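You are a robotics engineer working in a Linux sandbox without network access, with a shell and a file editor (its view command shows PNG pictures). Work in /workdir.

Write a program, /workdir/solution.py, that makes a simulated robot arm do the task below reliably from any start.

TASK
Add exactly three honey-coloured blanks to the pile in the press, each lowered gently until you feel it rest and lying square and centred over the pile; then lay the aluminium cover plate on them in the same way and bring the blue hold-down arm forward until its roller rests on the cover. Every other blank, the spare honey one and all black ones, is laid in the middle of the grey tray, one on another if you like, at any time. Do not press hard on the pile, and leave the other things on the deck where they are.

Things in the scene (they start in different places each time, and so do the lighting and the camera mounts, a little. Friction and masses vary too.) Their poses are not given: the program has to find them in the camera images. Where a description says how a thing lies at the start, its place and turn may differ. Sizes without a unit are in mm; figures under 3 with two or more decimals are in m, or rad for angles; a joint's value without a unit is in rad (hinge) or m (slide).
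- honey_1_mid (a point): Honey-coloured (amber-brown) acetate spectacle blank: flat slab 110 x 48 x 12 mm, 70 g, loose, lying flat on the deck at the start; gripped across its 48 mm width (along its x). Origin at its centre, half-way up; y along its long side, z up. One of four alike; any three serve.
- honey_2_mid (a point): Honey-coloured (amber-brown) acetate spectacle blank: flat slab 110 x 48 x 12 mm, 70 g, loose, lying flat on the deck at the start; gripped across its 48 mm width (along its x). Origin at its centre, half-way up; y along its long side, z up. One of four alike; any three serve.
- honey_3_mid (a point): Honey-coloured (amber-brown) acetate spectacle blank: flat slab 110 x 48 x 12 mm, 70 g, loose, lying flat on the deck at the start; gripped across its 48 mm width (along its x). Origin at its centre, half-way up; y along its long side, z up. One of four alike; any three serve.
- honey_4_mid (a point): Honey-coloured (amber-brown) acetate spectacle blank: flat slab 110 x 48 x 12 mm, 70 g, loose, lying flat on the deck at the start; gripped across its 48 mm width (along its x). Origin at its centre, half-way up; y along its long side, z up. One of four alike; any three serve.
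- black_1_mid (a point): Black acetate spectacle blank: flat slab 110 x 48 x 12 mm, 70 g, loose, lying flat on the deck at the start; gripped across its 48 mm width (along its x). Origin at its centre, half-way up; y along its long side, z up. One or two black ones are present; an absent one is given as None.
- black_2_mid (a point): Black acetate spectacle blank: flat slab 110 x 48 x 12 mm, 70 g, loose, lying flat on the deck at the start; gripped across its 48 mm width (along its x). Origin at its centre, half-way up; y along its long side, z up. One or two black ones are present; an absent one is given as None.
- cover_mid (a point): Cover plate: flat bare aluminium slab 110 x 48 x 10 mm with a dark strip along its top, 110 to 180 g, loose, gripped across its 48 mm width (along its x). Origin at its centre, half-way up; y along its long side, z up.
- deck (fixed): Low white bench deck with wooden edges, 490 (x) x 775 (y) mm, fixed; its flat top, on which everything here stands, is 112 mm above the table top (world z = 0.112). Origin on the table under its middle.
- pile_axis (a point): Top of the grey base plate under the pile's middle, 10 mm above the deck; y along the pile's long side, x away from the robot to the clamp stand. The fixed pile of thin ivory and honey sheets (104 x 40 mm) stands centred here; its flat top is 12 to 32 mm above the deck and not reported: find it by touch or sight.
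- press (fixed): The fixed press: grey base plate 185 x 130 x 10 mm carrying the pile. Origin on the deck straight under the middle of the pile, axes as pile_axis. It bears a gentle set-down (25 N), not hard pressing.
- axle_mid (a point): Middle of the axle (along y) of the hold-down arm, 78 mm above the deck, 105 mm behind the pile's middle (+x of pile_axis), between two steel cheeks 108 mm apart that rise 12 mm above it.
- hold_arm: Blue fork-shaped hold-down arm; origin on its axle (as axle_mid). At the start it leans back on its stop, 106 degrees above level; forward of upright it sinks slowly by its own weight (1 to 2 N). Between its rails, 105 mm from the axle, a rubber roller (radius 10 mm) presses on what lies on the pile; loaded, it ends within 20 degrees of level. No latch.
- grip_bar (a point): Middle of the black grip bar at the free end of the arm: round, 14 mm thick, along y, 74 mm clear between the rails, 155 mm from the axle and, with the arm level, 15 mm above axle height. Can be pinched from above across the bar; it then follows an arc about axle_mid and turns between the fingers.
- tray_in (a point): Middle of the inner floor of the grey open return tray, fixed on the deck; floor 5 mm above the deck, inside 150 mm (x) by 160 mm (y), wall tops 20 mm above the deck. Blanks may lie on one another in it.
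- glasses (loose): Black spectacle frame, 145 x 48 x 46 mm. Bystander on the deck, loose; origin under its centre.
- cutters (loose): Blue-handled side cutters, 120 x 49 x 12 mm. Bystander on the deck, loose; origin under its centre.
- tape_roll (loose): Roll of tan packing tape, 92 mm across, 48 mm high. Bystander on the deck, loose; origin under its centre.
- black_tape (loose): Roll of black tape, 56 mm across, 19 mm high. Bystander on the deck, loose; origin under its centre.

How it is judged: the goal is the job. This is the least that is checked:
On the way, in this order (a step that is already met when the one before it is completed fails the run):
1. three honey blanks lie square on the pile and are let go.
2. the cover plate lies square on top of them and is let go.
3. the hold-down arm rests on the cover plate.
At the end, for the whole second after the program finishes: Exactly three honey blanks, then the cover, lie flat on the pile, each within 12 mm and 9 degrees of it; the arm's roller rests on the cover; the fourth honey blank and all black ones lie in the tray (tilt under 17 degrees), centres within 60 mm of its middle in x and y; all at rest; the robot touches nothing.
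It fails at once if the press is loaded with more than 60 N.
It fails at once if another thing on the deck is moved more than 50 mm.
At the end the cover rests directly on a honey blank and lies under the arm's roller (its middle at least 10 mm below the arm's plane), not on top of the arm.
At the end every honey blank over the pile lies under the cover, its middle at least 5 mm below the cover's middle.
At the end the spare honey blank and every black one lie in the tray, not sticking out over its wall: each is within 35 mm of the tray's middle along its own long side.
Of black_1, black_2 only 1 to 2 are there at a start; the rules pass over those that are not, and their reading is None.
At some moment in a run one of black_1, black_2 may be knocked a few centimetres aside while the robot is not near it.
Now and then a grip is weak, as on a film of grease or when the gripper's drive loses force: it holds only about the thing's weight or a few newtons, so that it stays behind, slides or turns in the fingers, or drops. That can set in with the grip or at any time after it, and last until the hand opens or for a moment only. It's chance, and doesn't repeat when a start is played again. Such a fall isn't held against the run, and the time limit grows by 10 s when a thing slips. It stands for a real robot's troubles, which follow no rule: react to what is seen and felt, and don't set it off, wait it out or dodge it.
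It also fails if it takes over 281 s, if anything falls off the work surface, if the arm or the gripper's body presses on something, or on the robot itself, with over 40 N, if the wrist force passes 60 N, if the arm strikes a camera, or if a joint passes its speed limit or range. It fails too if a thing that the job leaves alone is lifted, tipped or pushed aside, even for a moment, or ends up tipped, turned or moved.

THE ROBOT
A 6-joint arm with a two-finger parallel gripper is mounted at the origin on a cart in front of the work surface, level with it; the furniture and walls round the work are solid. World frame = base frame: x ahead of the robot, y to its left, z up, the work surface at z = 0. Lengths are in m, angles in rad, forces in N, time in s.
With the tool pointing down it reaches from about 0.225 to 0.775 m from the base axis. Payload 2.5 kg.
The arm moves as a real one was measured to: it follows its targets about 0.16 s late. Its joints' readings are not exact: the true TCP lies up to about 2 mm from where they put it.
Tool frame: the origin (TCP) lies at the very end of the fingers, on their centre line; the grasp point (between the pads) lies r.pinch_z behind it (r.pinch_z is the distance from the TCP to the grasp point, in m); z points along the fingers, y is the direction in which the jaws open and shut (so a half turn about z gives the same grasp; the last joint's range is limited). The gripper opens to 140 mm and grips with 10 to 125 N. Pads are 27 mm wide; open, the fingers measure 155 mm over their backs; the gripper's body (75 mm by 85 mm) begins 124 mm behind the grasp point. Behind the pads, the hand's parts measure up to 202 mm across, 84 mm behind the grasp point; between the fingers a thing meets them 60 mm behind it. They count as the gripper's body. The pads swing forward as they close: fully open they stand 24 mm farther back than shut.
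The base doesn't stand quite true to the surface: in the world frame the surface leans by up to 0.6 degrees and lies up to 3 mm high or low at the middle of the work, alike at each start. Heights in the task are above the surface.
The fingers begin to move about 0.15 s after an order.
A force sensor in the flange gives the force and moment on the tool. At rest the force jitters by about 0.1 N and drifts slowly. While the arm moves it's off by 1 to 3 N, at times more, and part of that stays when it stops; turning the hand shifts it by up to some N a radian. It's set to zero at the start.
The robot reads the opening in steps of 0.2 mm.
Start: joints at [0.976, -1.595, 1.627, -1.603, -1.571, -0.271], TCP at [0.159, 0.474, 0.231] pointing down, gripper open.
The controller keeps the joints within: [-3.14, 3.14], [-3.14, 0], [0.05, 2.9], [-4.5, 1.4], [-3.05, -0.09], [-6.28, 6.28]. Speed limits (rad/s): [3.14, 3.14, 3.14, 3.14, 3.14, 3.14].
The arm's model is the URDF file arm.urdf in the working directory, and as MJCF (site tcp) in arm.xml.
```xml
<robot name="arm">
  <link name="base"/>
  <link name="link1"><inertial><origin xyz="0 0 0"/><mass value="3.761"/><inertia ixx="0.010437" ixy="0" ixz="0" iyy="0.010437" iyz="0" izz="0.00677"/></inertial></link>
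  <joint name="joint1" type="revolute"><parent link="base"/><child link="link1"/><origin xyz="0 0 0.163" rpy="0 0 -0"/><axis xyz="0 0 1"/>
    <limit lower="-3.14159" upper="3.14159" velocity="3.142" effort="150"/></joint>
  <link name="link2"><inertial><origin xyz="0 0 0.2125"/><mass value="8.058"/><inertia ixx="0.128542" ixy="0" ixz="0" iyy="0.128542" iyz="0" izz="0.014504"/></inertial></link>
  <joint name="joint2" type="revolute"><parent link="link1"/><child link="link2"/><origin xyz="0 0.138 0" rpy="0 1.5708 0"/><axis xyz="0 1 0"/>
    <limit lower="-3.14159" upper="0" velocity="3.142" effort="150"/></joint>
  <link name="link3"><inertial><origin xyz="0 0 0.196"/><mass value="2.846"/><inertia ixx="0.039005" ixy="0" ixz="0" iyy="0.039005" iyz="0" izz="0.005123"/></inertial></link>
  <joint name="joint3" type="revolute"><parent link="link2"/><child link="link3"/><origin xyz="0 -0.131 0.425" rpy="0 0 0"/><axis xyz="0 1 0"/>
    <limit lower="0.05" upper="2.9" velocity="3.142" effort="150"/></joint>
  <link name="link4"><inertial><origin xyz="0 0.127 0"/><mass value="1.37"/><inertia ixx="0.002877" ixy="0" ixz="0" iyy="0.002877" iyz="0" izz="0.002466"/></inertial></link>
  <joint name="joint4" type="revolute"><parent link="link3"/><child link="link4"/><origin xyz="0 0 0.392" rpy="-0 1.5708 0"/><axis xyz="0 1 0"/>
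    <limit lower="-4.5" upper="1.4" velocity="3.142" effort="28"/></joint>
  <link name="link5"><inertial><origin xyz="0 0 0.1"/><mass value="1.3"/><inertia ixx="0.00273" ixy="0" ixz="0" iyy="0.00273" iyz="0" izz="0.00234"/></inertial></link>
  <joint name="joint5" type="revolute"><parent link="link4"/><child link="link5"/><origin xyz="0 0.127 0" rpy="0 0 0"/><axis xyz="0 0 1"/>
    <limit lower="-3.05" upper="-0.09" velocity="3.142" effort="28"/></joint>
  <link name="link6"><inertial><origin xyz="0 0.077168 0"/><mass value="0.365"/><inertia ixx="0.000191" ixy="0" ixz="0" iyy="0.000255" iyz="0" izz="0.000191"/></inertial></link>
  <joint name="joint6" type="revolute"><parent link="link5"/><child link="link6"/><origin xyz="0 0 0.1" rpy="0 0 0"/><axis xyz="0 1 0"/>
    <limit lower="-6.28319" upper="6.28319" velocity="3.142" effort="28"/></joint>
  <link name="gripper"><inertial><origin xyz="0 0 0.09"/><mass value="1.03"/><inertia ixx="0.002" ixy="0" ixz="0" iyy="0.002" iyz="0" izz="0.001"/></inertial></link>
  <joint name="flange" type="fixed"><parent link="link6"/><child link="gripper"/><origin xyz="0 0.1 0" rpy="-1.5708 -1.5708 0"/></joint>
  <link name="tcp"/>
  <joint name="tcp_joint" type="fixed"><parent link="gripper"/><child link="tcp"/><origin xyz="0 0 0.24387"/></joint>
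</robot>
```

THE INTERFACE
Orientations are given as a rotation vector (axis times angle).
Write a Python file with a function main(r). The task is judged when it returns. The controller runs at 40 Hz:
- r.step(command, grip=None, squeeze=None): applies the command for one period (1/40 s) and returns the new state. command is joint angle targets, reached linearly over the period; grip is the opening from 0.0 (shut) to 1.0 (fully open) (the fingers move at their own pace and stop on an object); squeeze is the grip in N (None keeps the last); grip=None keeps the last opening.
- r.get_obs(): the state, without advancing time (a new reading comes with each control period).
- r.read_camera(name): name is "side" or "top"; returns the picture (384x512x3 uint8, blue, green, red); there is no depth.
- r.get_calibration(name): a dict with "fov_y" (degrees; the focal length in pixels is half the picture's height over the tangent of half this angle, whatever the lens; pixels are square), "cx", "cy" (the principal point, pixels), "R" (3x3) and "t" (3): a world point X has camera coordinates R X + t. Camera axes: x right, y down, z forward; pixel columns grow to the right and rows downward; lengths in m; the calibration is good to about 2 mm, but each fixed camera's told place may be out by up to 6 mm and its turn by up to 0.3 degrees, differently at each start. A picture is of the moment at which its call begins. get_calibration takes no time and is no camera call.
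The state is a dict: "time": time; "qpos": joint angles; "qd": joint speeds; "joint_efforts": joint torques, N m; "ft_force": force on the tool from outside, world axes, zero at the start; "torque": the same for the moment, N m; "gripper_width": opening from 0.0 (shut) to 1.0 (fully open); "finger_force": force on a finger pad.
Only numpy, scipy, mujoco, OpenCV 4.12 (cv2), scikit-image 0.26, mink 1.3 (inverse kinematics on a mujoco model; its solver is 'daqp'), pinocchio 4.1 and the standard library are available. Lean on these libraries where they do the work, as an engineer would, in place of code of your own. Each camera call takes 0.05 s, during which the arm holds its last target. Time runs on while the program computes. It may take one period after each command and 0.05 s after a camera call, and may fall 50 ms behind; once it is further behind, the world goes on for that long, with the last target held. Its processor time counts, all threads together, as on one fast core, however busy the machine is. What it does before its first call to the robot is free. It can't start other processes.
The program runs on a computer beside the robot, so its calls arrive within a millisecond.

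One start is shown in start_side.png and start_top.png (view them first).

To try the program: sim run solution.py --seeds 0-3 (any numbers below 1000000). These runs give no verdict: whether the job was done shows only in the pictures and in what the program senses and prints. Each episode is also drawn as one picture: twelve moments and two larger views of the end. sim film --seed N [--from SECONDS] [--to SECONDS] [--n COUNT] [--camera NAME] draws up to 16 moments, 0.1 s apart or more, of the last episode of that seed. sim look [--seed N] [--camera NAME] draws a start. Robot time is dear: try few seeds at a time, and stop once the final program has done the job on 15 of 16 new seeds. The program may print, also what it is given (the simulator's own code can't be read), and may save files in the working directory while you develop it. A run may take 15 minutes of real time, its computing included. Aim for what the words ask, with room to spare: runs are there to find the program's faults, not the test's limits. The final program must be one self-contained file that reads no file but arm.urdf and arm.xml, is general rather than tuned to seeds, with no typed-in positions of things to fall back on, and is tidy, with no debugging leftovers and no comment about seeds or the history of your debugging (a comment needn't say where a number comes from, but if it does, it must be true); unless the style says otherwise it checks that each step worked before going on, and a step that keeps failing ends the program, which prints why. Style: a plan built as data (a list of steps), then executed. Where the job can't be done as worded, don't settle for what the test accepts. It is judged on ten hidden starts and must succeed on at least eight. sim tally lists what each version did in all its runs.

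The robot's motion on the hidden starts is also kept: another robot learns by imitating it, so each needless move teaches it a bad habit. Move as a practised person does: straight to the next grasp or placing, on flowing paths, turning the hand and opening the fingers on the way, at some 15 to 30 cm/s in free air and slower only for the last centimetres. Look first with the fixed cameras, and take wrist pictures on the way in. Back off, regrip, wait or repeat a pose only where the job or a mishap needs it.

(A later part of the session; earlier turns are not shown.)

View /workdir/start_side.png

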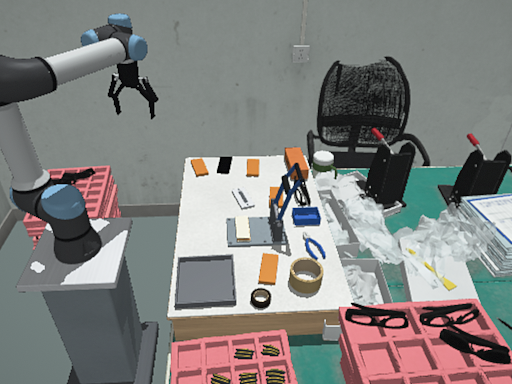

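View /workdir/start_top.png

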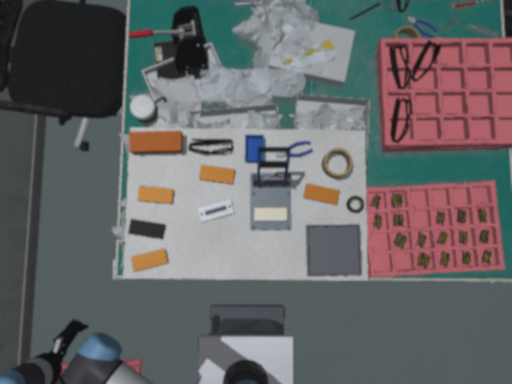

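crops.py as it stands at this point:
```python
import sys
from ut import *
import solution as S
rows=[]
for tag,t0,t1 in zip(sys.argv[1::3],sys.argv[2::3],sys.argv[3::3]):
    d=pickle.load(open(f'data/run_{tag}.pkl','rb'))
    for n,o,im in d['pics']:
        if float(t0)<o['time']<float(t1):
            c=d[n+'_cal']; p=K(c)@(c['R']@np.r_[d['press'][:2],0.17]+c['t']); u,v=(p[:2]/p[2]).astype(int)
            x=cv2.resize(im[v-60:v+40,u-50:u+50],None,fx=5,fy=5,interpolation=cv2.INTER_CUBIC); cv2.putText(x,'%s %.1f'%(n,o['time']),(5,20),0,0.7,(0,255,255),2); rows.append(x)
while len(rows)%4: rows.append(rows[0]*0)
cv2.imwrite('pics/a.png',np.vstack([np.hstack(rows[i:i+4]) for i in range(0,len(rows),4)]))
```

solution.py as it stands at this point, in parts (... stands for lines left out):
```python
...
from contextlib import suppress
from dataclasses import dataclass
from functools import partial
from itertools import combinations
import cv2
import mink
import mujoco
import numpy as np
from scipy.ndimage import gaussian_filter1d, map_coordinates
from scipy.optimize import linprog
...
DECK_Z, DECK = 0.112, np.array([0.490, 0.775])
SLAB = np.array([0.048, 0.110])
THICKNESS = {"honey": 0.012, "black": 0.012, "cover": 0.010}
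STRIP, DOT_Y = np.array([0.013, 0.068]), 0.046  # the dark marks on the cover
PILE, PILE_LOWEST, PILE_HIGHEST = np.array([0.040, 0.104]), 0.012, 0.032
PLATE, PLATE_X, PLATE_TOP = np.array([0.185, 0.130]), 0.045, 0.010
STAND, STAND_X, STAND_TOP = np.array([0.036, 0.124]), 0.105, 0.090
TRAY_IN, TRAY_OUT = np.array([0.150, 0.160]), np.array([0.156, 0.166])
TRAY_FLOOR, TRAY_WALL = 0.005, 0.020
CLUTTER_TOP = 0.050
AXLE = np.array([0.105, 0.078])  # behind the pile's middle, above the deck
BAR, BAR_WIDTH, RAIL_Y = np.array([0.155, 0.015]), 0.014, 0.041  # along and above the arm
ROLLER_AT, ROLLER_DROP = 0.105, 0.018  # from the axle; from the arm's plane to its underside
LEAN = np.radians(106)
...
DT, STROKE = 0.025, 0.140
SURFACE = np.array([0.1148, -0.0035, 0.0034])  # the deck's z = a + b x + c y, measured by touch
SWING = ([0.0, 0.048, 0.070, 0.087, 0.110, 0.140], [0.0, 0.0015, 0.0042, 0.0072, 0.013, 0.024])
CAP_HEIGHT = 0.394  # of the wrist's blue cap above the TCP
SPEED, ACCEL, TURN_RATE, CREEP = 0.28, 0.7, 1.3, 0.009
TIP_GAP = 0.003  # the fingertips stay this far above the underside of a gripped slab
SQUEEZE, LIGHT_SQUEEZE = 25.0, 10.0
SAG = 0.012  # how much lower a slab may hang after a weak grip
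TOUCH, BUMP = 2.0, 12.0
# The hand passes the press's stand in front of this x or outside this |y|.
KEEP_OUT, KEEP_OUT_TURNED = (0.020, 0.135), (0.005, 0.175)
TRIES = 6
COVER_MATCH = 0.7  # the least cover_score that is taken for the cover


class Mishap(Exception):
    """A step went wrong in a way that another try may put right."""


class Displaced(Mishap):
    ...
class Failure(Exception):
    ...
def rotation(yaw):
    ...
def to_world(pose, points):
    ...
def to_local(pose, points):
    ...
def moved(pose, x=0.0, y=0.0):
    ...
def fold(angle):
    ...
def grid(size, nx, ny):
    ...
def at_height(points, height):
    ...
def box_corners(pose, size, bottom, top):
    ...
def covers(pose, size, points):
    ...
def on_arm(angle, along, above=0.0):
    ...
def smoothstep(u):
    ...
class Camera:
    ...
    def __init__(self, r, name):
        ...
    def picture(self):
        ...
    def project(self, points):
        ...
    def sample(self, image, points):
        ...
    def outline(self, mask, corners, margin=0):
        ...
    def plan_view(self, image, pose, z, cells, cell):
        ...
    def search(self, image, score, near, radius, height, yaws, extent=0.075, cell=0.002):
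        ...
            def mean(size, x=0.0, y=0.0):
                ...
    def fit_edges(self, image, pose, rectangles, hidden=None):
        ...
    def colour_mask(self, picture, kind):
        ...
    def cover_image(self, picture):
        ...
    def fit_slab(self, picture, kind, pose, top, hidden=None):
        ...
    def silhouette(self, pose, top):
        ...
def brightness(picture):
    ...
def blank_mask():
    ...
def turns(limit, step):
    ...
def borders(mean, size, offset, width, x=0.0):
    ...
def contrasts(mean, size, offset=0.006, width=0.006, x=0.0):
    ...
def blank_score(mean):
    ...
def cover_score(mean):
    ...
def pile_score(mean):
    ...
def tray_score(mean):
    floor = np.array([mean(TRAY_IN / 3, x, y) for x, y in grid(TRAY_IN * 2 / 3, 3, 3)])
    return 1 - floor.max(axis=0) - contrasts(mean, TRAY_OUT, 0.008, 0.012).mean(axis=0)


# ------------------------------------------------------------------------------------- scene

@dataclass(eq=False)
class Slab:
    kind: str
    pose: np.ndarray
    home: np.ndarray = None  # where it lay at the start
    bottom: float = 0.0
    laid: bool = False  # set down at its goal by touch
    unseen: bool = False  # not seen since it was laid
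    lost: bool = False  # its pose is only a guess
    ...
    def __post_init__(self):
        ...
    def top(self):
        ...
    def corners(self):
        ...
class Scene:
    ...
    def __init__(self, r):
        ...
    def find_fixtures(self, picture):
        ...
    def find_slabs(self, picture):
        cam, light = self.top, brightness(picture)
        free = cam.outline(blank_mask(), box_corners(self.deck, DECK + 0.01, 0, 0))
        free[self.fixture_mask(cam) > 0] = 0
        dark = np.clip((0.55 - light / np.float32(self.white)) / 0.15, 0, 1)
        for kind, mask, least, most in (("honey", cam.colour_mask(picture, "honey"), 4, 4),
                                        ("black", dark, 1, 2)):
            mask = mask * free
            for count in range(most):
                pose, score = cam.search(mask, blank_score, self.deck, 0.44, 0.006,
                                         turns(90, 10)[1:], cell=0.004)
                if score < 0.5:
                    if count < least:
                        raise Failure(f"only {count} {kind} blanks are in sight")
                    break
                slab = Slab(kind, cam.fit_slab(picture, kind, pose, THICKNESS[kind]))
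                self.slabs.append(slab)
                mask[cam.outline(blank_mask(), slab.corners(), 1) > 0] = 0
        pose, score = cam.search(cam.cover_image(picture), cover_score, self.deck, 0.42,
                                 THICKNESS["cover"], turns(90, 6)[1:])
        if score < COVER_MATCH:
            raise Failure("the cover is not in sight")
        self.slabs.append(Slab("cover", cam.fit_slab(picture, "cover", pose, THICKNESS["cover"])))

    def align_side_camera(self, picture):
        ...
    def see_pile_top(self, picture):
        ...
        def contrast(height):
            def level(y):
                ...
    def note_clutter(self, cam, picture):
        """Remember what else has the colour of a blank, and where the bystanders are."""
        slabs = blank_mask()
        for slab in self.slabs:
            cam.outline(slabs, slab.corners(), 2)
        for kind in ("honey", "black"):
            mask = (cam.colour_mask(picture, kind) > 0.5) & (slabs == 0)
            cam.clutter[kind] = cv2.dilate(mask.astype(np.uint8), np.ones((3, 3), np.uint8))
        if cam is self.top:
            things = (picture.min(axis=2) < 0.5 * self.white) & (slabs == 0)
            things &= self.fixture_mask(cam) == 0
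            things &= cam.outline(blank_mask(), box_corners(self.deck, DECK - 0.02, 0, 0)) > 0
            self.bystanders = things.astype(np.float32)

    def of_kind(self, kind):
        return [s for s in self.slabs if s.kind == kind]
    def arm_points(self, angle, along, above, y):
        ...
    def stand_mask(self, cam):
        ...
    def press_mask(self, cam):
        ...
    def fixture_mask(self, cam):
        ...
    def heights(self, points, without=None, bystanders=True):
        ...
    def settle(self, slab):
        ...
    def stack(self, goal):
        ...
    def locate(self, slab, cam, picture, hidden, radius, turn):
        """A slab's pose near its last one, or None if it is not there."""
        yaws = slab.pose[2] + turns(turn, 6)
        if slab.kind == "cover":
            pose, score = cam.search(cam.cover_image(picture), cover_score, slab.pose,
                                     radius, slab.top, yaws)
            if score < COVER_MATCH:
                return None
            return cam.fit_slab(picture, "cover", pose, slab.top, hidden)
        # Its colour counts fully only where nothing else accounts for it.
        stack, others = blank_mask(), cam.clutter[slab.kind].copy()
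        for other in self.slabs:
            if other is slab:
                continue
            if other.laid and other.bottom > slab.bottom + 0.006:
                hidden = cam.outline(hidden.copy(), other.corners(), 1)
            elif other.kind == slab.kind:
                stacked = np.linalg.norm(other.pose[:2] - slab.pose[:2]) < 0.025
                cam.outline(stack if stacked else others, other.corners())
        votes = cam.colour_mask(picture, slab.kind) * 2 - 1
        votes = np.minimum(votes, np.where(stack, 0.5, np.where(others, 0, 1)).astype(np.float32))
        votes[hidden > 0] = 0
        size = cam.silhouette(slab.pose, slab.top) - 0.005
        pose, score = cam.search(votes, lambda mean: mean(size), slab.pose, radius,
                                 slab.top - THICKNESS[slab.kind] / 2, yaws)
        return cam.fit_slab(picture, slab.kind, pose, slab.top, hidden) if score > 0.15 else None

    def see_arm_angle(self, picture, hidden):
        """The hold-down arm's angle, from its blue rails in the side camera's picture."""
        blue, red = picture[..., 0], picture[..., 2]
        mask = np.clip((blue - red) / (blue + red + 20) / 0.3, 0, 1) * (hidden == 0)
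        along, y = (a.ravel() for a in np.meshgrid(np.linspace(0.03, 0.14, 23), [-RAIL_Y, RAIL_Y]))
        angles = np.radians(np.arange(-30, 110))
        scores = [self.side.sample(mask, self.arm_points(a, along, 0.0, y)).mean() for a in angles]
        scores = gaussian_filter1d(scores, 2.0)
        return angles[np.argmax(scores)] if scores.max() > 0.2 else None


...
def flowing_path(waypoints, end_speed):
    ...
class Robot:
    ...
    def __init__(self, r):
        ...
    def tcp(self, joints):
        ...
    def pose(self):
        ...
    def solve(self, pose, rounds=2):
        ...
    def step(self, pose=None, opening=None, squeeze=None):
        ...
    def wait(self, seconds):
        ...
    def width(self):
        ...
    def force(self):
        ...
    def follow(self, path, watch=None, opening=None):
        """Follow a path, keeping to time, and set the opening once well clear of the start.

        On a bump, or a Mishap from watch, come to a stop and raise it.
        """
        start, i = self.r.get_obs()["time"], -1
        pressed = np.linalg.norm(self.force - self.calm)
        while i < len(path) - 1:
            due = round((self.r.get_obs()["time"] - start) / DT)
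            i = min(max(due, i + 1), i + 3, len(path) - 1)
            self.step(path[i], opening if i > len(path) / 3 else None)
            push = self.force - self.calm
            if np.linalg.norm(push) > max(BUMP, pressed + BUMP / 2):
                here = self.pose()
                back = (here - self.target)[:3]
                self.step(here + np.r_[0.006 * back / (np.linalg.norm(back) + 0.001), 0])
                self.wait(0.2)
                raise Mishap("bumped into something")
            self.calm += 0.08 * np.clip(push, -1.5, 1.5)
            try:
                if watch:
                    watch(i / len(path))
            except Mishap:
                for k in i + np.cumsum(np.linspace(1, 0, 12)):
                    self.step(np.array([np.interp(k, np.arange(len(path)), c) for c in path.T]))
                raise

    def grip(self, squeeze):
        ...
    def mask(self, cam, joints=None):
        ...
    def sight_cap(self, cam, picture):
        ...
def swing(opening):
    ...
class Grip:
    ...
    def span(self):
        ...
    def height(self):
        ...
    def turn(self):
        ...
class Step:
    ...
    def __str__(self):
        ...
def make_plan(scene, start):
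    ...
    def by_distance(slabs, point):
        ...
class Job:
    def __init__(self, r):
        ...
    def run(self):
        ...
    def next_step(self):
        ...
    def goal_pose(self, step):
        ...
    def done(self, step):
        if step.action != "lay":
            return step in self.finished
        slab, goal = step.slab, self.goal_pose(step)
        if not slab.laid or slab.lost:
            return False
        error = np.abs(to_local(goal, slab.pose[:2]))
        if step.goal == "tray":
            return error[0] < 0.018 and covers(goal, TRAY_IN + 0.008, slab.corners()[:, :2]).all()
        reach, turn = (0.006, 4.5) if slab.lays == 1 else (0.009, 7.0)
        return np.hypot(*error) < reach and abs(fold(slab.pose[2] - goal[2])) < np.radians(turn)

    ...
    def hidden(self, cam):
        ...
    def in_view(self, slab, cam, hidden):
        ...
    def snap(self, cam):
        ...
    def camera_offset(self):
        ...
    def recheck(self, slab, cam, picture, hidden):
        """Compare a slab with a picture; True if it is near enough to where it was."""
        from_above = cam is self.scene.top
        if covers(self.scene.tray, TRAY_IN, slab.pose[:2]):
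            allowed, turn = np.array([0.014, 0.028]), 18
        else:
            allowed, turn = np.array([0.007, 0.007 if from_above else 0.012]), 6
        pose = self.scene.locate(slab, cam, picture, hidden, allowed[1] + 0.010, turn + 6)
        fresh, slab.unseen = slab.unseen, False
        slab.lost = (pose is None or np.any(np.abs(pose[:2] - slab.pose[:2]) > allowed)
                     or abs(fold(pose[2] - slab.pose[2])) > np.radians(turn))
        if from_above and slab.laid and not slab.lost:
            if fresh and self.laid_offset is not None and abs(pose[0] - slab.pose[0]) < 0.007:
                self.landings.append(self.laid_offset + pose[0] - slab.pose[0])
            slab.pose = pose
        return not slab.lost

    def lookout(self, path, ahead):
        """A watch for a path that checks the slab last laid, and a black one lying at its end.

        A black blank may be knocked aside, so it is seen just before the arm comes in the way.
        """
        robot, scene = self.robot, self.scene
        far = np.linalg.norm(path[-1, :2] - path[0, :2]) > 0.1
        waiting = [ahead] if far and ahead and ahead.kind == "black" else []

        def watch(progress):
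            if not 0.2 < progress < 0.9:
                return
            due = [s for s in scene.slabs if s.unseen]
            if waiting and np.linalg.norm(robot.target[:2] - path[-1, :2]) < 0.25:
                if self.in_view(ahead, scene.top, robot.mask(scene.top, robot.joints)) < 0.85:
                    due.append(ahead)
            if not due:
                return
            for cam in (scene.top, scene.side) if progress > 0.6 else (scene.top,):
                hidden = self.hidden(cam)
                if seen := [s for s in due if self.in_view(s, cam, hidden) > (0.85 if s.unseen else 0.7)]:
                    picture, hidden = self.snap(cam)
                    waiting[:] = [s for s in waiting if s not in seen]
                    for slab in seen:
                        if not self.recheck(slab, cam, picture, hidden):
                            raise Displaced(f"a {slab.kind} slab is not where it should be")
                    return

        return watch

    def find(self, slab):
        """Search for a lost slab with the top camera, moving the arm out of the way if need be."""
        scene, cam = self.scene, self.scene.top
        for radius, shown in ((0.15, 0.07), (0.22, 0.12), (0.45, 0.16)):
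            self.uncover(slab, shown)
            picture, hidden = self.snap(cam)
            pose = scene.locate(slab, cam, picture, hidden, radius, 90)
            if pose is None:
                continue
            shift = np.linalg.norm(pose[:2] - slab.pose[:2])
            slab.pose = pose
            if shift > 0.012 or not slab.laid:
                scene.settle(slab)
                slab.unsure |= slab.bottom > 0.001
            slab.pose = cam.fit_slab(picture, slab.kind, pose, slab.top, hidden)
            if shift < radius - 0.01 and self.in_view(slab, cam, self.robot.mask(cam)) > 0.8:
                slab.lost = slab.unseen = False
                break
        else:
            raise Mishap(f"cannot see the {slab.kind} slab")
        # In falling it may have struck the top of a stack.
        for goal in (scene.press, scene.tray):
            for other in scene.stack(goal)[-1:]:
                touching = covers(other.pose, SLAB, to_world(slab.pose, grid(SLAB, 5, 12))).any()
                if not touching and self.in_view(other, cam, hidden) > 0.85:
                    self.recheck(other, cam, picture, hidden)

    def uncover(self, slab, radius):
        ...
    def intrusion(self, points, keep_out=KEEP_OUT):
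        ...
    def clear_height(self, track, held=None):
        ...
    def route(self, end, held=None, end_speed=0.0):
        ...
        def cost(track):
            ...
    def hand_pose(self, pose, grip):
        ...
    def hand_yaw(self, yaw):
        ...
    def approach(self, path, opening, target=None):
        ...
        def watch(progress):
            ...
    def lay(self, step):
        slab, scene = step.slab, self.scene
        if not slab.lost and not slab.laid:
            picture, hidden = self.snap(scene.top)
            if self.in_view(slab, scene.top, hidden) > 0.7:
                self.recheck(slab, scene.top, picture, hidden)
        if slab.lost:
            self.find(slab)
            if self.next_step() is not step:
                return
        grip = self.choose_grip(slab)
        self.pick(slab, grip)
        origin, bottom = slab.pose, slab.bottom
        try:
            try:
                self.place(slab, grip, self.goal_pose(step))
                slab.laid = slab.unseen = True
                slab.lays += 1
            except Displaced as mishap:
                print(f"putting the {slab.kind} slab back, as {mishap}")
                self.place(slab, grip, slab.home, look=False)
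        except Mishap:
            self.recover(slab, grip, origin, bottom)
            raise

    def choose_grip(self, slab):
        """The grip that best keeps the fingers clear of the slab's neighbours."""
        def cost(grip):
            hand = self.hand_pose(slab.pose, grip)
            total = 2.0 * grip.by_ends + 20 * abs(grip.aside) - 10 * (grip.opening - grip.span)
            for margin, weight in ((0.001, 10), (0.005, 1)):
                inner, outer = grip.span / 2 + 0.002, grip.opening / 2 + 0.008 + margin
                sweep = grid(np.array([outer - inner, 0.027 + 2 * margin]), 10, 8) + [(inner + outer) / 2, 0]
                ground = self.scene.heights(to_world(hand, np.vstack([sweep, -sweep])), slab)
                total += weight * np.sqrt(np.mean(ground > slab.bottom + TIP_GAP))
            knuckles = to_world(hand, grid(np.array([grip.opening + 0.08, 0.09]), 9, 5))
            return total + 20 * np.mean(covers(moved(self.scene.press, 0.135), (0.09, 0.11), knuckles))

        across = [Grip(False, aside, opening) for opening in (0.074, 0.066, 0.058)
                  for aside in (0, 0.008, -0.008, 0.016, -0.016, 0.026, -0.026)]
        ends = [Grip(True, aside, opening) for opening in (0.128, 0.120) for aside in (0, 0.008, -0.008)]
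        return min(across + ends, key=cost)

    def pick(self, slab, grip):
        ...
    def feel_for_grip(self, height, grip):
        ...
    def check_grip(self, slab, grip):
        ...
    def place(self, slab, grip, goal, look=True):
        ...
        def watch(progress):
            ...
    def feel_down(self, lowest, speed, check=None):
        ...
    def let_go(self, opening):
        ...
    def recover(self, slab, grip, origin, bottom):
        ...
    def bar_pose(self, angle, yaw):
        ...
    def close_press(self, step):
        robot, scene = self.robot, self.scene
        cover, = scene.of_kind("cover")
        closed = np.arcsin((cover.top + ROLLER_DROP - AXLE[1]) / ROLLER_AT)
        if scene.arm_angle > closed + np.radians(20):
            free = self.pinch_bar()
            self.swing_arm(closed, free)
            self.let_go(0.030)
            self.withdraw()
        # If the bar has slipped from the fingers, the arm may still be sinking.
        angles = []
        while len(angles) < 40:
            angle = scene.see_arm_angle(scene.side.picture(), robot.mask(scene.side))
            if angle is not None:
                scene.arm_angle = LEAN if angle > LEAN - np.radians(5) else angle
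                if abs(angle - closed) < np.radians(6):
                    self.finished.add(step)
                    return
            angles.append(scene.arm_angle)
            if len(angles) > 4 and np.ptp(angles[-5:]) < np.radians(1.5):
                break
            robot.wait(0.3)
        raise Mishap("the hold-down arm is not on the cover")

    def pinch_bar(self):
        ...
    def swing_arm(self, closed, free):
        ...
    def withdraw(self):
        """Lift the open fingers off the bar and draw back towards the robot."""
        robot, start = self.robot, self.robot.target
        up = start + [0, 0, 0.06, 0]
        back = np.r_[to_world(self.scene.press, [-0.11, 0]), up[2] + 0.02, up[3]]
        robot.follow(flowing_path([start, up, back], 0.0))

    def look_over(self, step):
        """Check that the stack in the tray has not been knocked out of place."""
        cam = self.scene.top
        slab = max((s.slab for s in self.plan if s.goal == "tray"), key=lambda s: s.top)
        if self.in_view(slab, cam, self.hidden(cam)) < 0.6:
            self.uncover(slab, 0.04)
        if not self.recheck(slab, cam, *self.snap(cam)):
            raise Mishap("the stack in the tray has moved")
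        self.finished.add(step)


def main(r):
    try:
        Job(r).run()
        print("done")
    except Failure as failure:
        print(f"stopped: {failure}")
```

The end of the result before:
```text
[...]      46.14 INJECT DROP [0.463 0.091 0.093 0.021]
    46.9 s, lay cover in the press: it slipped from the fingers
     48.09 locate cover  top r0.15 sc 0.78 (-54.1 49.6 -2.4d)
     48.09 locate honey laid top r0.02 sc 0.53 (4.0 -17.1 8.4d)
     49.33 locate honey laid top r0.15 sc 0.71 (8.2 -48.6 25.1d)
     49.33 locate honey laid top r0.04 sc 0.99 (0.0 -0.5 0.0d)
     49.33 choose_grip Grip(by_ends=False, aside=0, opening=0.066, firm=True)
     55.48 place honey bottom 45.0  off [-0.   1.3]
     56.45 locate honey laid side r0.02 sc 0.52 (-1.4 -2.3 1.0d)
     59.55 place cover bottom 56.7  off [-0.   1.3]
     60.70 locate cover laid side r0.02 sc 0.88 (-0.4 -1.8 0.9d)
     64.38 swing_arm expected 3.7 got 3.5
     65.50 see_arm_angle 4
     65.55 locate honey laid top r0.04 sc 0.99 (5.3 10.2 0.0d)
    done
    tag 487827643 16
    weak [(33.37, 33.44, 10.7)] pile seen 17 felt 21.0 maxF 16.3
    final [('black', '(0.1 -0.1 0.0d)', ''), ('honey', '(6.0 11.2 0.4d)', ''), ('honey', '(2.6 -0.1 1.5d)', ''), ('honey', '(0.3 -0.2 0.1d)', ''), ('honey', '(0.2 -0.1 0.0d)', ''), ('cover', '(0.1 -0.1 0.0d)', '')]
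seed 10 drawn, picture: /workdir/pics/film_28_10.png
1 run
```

```bash
cd /workdir; python3 crops.py 487827643 48 70; sim film --seed 10 --from 45.8 --to 59.6 --n 12 --camera top
```

View /workdir/pics/a.png

```text
picture: /workdir/pics/part_3_10.png
```

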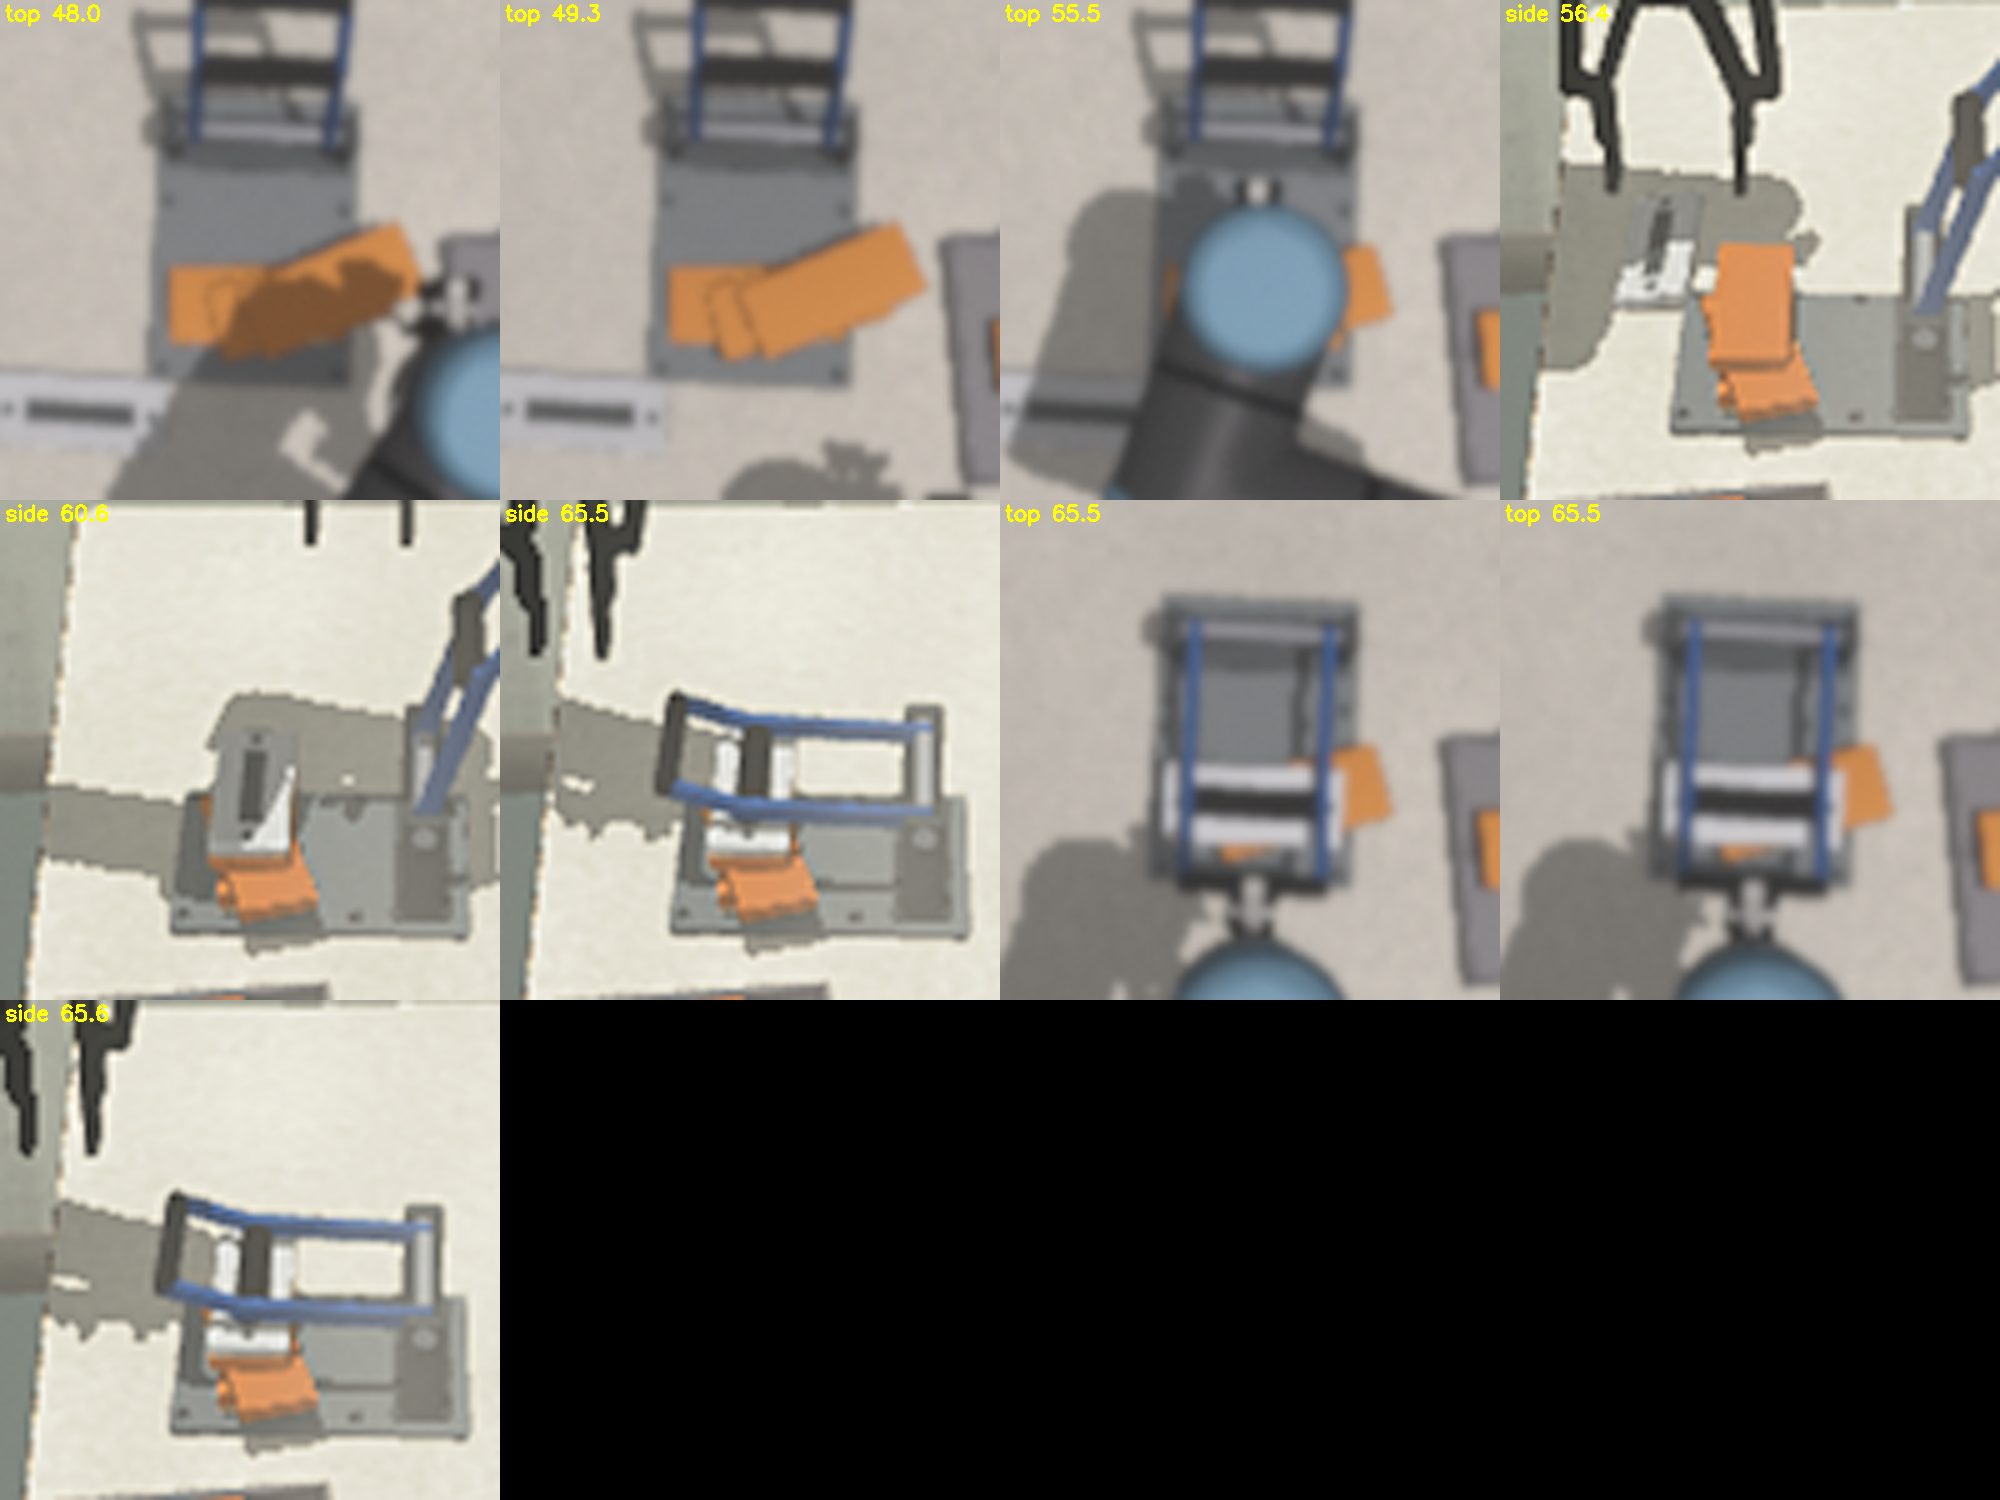

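```bash
cd /workdir; python3 - <<'E'
s=open('solution.py').read()
def rep(a,b):
    global s
    assert s.count(a)==1,(s.count(a),a); s=s.replace(a,b)
def between(a,b,new):
    global s
    i=s.index(a); j=s.index(b,i); s=s[:i]+new+s[j:]
rep("TRIES = 6","TRIES = 8")
rep("COVER_MATCH = 0.7  # the least cover_score that is taken for the cover\n","")
rep("        if score < COVER_MATCH:\n            raise","        if score < 0.7:\n            raise")
between('''            pose, score = cam.search(cam.cover_image(picture), cover_score, slab.pose''','''            return cam.fit_slab(picture, "cover"''','''            if cam is self.top:
                picture = picture.copy()
                picture[cv2.dilate(self.bystanders, np.ones((5, 5))) + self.stand_mask(cam) > 0] = self.white
            pose, score = cam.search(cam.cover_image(picture), cover_score, slab.pose,
                                     radius, slab.top, yaws)
            if score < (0.5 if radius < 0.03 else 0.7):
                return None
''')
rep('''    lost: bool''','''    in_way: bool = False  # it must come off the stack again
    lost: bool''')
rep('''    def see_arm_angle''','''    def sticking_out(self, cam, picture, hidden):
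        """The number of honey-coloured pixels about the pile that no slab accounts for."""
        near = cam.outline(blank_mask(), box_corners(self.press, SLAB + 0.07, PLATE_TOP, 0.06))
        known = hidden | cam.clutter["honey"]
        for slab in self.slabs:
            cam.outline(known, slab.corners(), 2 if cam is self.top else 3)
        return np.count_nonzero((cam.colour_mask(picture, "honey") > 0.6) & (near > known))

    def see_arm_angle''')
rep("        if not slab.laid or slab.lost:\n","        if not slab.laid or slab.lost or slab.in_way:\n")
between('''        fresh, slab.unseen = slab.unseen, False''','''    def lookout''','''        fresh, slab.unseen = slab.unseen, False
        if (pose is None or np.any(np.abs(pose[:2] - slab.pose[:2]) > allowed)
                or abs(fold(pose[2] - slab.pose[2])) > np.radians(turn)):
            slab.lost = True
            return False
        if from_above and slab.laid:
            if fresh and self.laid_offset is not None and abs(pose[0] - slab.pose[0]) < 0.007:
                self.landings.append(self.laid_offset + pose[0] - slab.pose[0])
            slab.pose = pose
        self.check_beneath(slab, cam, picture, hidden)
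        return not slab.in_way

    def check_beneath(self, slab, cam, picture, hidden):
        """Mark the top slab in the press for taking off if a blank sticks out from under it."""
        stack = self.scene.stack(self.scene.press)
        if len(stack) > 1 and slab is stack[-1]:
            slab.in_way |= self.scene.sticking_out(cam, picture, hidden) > STRAY_PIXELS

''')
rep("TRIES = 8\n","TRIES = 8\nSTRAY_PIXELS = 12  # more honey colour than this outside the stack means that a blank is askew\n")
rep('''            raise Mishap(f"cannot see the {slab.kind} slab")
''','''            raise Mishap(f"cannot see the {slab.kind} slab")
        self.check_beneath(slab, cam, picture, hidden)
''')
rep('''                touching = covers(other.pose''','''                touching = other is slab or covers(other.pose''')
rep('''        grip = self.choose_grip(slab)
        self.pick(slab, grip)
''','''        # One blank cannot be told from another in a stack, so a stack at fault is taken down.
        beneath = [s for s in scene.stack(scene.press) if s is not slab]
        take_off = slab.laid and step.goal == "press" and bool(beneath)
        slab.unsure |= take_off
        grip = self.choose_grip(slab)
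        self.pick(slab, grip)
        if take_off:
            beneath[-1].lost, slab.in_way = True, False
''')
between('''        try:
            try:
                self.place(slab, grip, self.goal_pose(step))''','''        except Mishap:
            self.recover(slab''','''        try:
            if take_off or not self.deliver(slab, grip, self.goal_pose(step)):
                self.place(slab, grip, slab.home, look=False)
''')
rep('''    def choose_grip(''','''    def deliver(self, slab, grip, goal):
        """Lay the held slab at its goal; False if something there must be put right first."""
        try:
            self.place(slab, grip, goal)
        except Displaced as mishap:
            print(f"putting the {slab.kind} slab back, as {mishap}")
            return False
        slab.laid = slab.unseen = True
        slab.lays += 1
        return True

    def choose_grip(''')
rep('''            if shift > 0.012 or not slab.laid:
''','''            if shift > 0.012 or not slab.laid:
''')
rep('''        self.finished.add(step)


def main''','''        self.finished.add(step)


def main''')
between('''    def look_over''','''        self.finished.add(step)


def main''','''    def look_over(self, step):
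        """Check that neither stack has been knocked out of place."""
        scene, cam = self.scene, self.scene.top
        slab = max((s.slab for s in self.plan if s.goal == "tray"), key=lambda s: s.top)
        if self.in_view(slab, cam, self.hidden(cam)) < 0.6:
            self.uncover(slab, 0.04)
        picture, hidden = self.snap(cam)
        if not self.recheck(slab, cam, picture, hidden):
            raise Mishap("the stack in the tray has moved")
        if scene.sticking_out(cam, picture, self.robot.mask(cam)) > STRAY_PIXELS:
            raise Failure("a blank lies askew in the closed press")
''')
open('solution.py','w').write(s)
s=open('tail.py').read()
rep("def main(r):","_wrap(Scene, 'sticking_out', lambda s, a, o: '%s %d' % (a[0].name, o) if o else None)\ndef main(r):")
open('tail.py','w').write(s)
E
mk(){ cat solution.py tail.py > $1; sed "s/DROPLIST/$2/" inj.py >> $1; }
mk i2.py "[('cover','press',0.09,0)]"
sim run i2.py --seeds 10; sim run i2.py --seeds 8
```

```text
seed 10: ran (73.79 s, 0.89 s of it while the program computed)
  peaks (forces smoothed over 0.04 s; joint_speed as a share of its limit): {'wrist_N': 10.52, 'joint_speed': 0.37}
  printed:
      6.99 place black bottom 5.3  off [-2.3  0.3]
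      8.02 locate black laid side r0.04 sc 0.36 (2.5 -4.3 0.5d)
      9.87 locate black laid side r0.04 sc 0.41 (2.5 -4.4 0.5d)
     11.24 place honey bottom 17.3  off [-2.4  1.8]
     12.39 locate honey laid top r0.04 sc 0.95 (2.7 1.2 1.1d)
     16.84 place honey bottom 21.0  off [0.2 2.3]
     17.82 locate honey laid top r0.02 sc 0.94 (-0.3 -0.2 -0.1d)
     22.02 place honey bottom 33.0  off [-0.1  1.2]
     23.02 locate honey laid top r0.02 sc 0.50 (-0.1 0.0 0.3d)
     27.67 place honey bottom 45.0  off [-0.1  1.2]
     28.67 locate honey laid top r0.02 sc 0.49 (-0.1 -0.0 0.5d)
     31.59 INJECT DROP [0.463 0.091 0.093 0.021]
    32.4 s, lay cover in the press: it slipped from the fingers
     33.54 locate cover  top r0.15 sc 1.18 (-42.5 72.6 14.4d)
     33.54 locate honey laid top r0.02 sc 0.53 (2.9 -16.7 10.4d)
     34.77 locate honey laid top r0.15 sc 0.71 (7.2 -46.8 23.7d)
     34.77 locate honey laid top r0.04 sc 0.99 (0.1 -0.6 -0.1d)
     34.77 choose_grip Grip(by_ends=False, aside=0, opening=0.066, firm=True)
     42.59 place honey bottom 0.0  off [-0.2  1.2]
     42.64 locate honey laid top r0.15 sc 0.61 (2.1 -27.1 15.7d)
     42.64 locate honey laid top r0.04 sc 0.99 (-0.0 -0.0 0.0d)
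     42.64 choose_grip Grip(by_ends=False, aside=0, opening=0.066, firm=True)
     50.87 place honey bottom 0.0  off [-0.2  1.2]
     52.22 locate honey laid top r0.15 sc 0.99 (-0.1 -1.5 0.9d)
     52.22 locate honey laid top r0.04 sc 0.99 (0.0 0.0 -0.0d)
     56.54 place honey bottom 33.0  off [-0.2  1.1]
     56.59 locate honey  top r0.02 sc 0.89 (1.8 0.4 0.4d)
     57.54 locate honey laid top r0.02 sc 0.50 (-0.1 -0.6 0.6d)
     62.19 place honey bottom 45.0  off [-0.2  1.1]
     63.19 locate honey laid top r0.02 sc 0.48 (0.0 -0.1 0.7d)
     66.34 place cover bottom 56.9  off [-0.2  1.1]
     67.49 locate cover laid side r0.02 sc 0.89 (-0.8 -1.5 0.7d)
     71.22 swing_arm expected 3.8 got 3.4
     72.34 see_arm_angle 4
     72.39 locate honey laid top r0.04 sc 0.98 (5.3 10.1 0.0d)
    done
    tag 598923792 20
    weak [] pile seen 17 felt 21.0 maxF 17.5
    final [('black', '(0.1 -0.1 0.0d)', ''), ('honey', '(8.2 10.5 1.0d)', ''), ('honey', '(-0.2 -1.8 0.8d)', ''), ('honey', '(0.1 -0.7 0.6d)', ''), ('honey', '(0.2 -0.2 0.7d)', ''), ('cover', '(0.2 -0.1 0.0d)', '')]
seed 10 drawn, picture: /workdir/pics/film_29_10.png
1 run
seed 8: ran (58.03 s, 0.88 s of it while the program computed)
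  peaks (forces smoothed over 0.04 s; joint_speed as a share of its limit): {'wrist_N': 11.13, 'joint_speed': 0.49}
  printed:
      6.49 place black bottom 5.3  off [-5.1  0.2]
      7.49 locate black laid side r0.04 sc 0.99 (4.6 1.3 2.4d)
      9.34 locate black laid side r0.04 sc 0.98 (4.9 0.8 1.6d)
     10.67 place honey bottom 17.4  off [-4.1 -0.9]
     11.82 locate honey laid top r0.04 sc 0.97 (3.0 1.1 1.6d)
     16.49 place honey bottom 15.2  off [-1.1 -2. ]
     17.47 locate honey laid top r0.02 sc 0.97 (0.4 -0.8 -0.4d)
     21.77 place honey bottom 27.2  off [-1.1 -1.8]
     22.77 locate honey laid top r0.02 sc 0.49 (0.2 -1.4 0.1d)
     27.34 place honey bottom 39.2  off [-0.9 -1.4]
     28.57 locate honey laid side r0.02 sc 0.52 (0.6 -1.3 -0.3d)
     30.62 INJECT DROP [0.554 0.125 0.085 0.098]
    31.4 s, lay cover in the press: it slipped from the fingers
     32.57 locate cover  top r0.15 sc 1.23 (-14.9 77.0 -7.3d)
     32.57 locate honey laid top r0.02 sc 0.50 (1.5 -15.7 1.4d)
     33.80 locate honey laid top r0.15 sc 0.67 (4.1 -46.4 1.0d)
     41.98 place honey bottom 0.0 WEAK off [-0.9 -1.3]
     42.02 locate honey laid top r0.15 sc 0.50 (0.3 -0.2 0.2d)
     42.02 locate honey laid top r0.04 sc 0.98 (2.8 3.3 0.3d)
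     46.60 place honey bottom 39.2  off [-0.9 -1.2]
     47.58 locate honey laid side r0.02 sc 0.51 (1.0 -1.8 0.1d)
     50.65 place cover bottom 51.2  off [-0.9 -1.2]
     51.80 locate cover laid side r0.02 sc 0.98 (0.5 0.8 0.5d)
     55.45 swing_arm expected 0.7 got 0.8
     56.58 see_arm_angle 3
     56.62 locate honey laid top r0.04 sc 0.99 (0.0 -0.0 0.0d)
    done
    tag 214805234 15
    weak [(37.1, 37.17, 11.0), (39.23, 39.3, 5.7)] pile seen 15 felt 15.2 maxF 16.6
    final [('black', '(0.2 -0.2 0.0d)', ''), ('honey', '(6.0 4.2 1.9d)', ''), ('honey', '(0.7 -0.8 -0.4d)', ''), ('honey', '(0.7 -1.7 0.3d)', ''), ('honey', '(0.2 -0.0 0.0d)', ''), ('cover', '(0.1 -0.0 0.0d)', '')]
seed 8 drawn, picture: /workdir/pics/film_30_8.png
1 run
```

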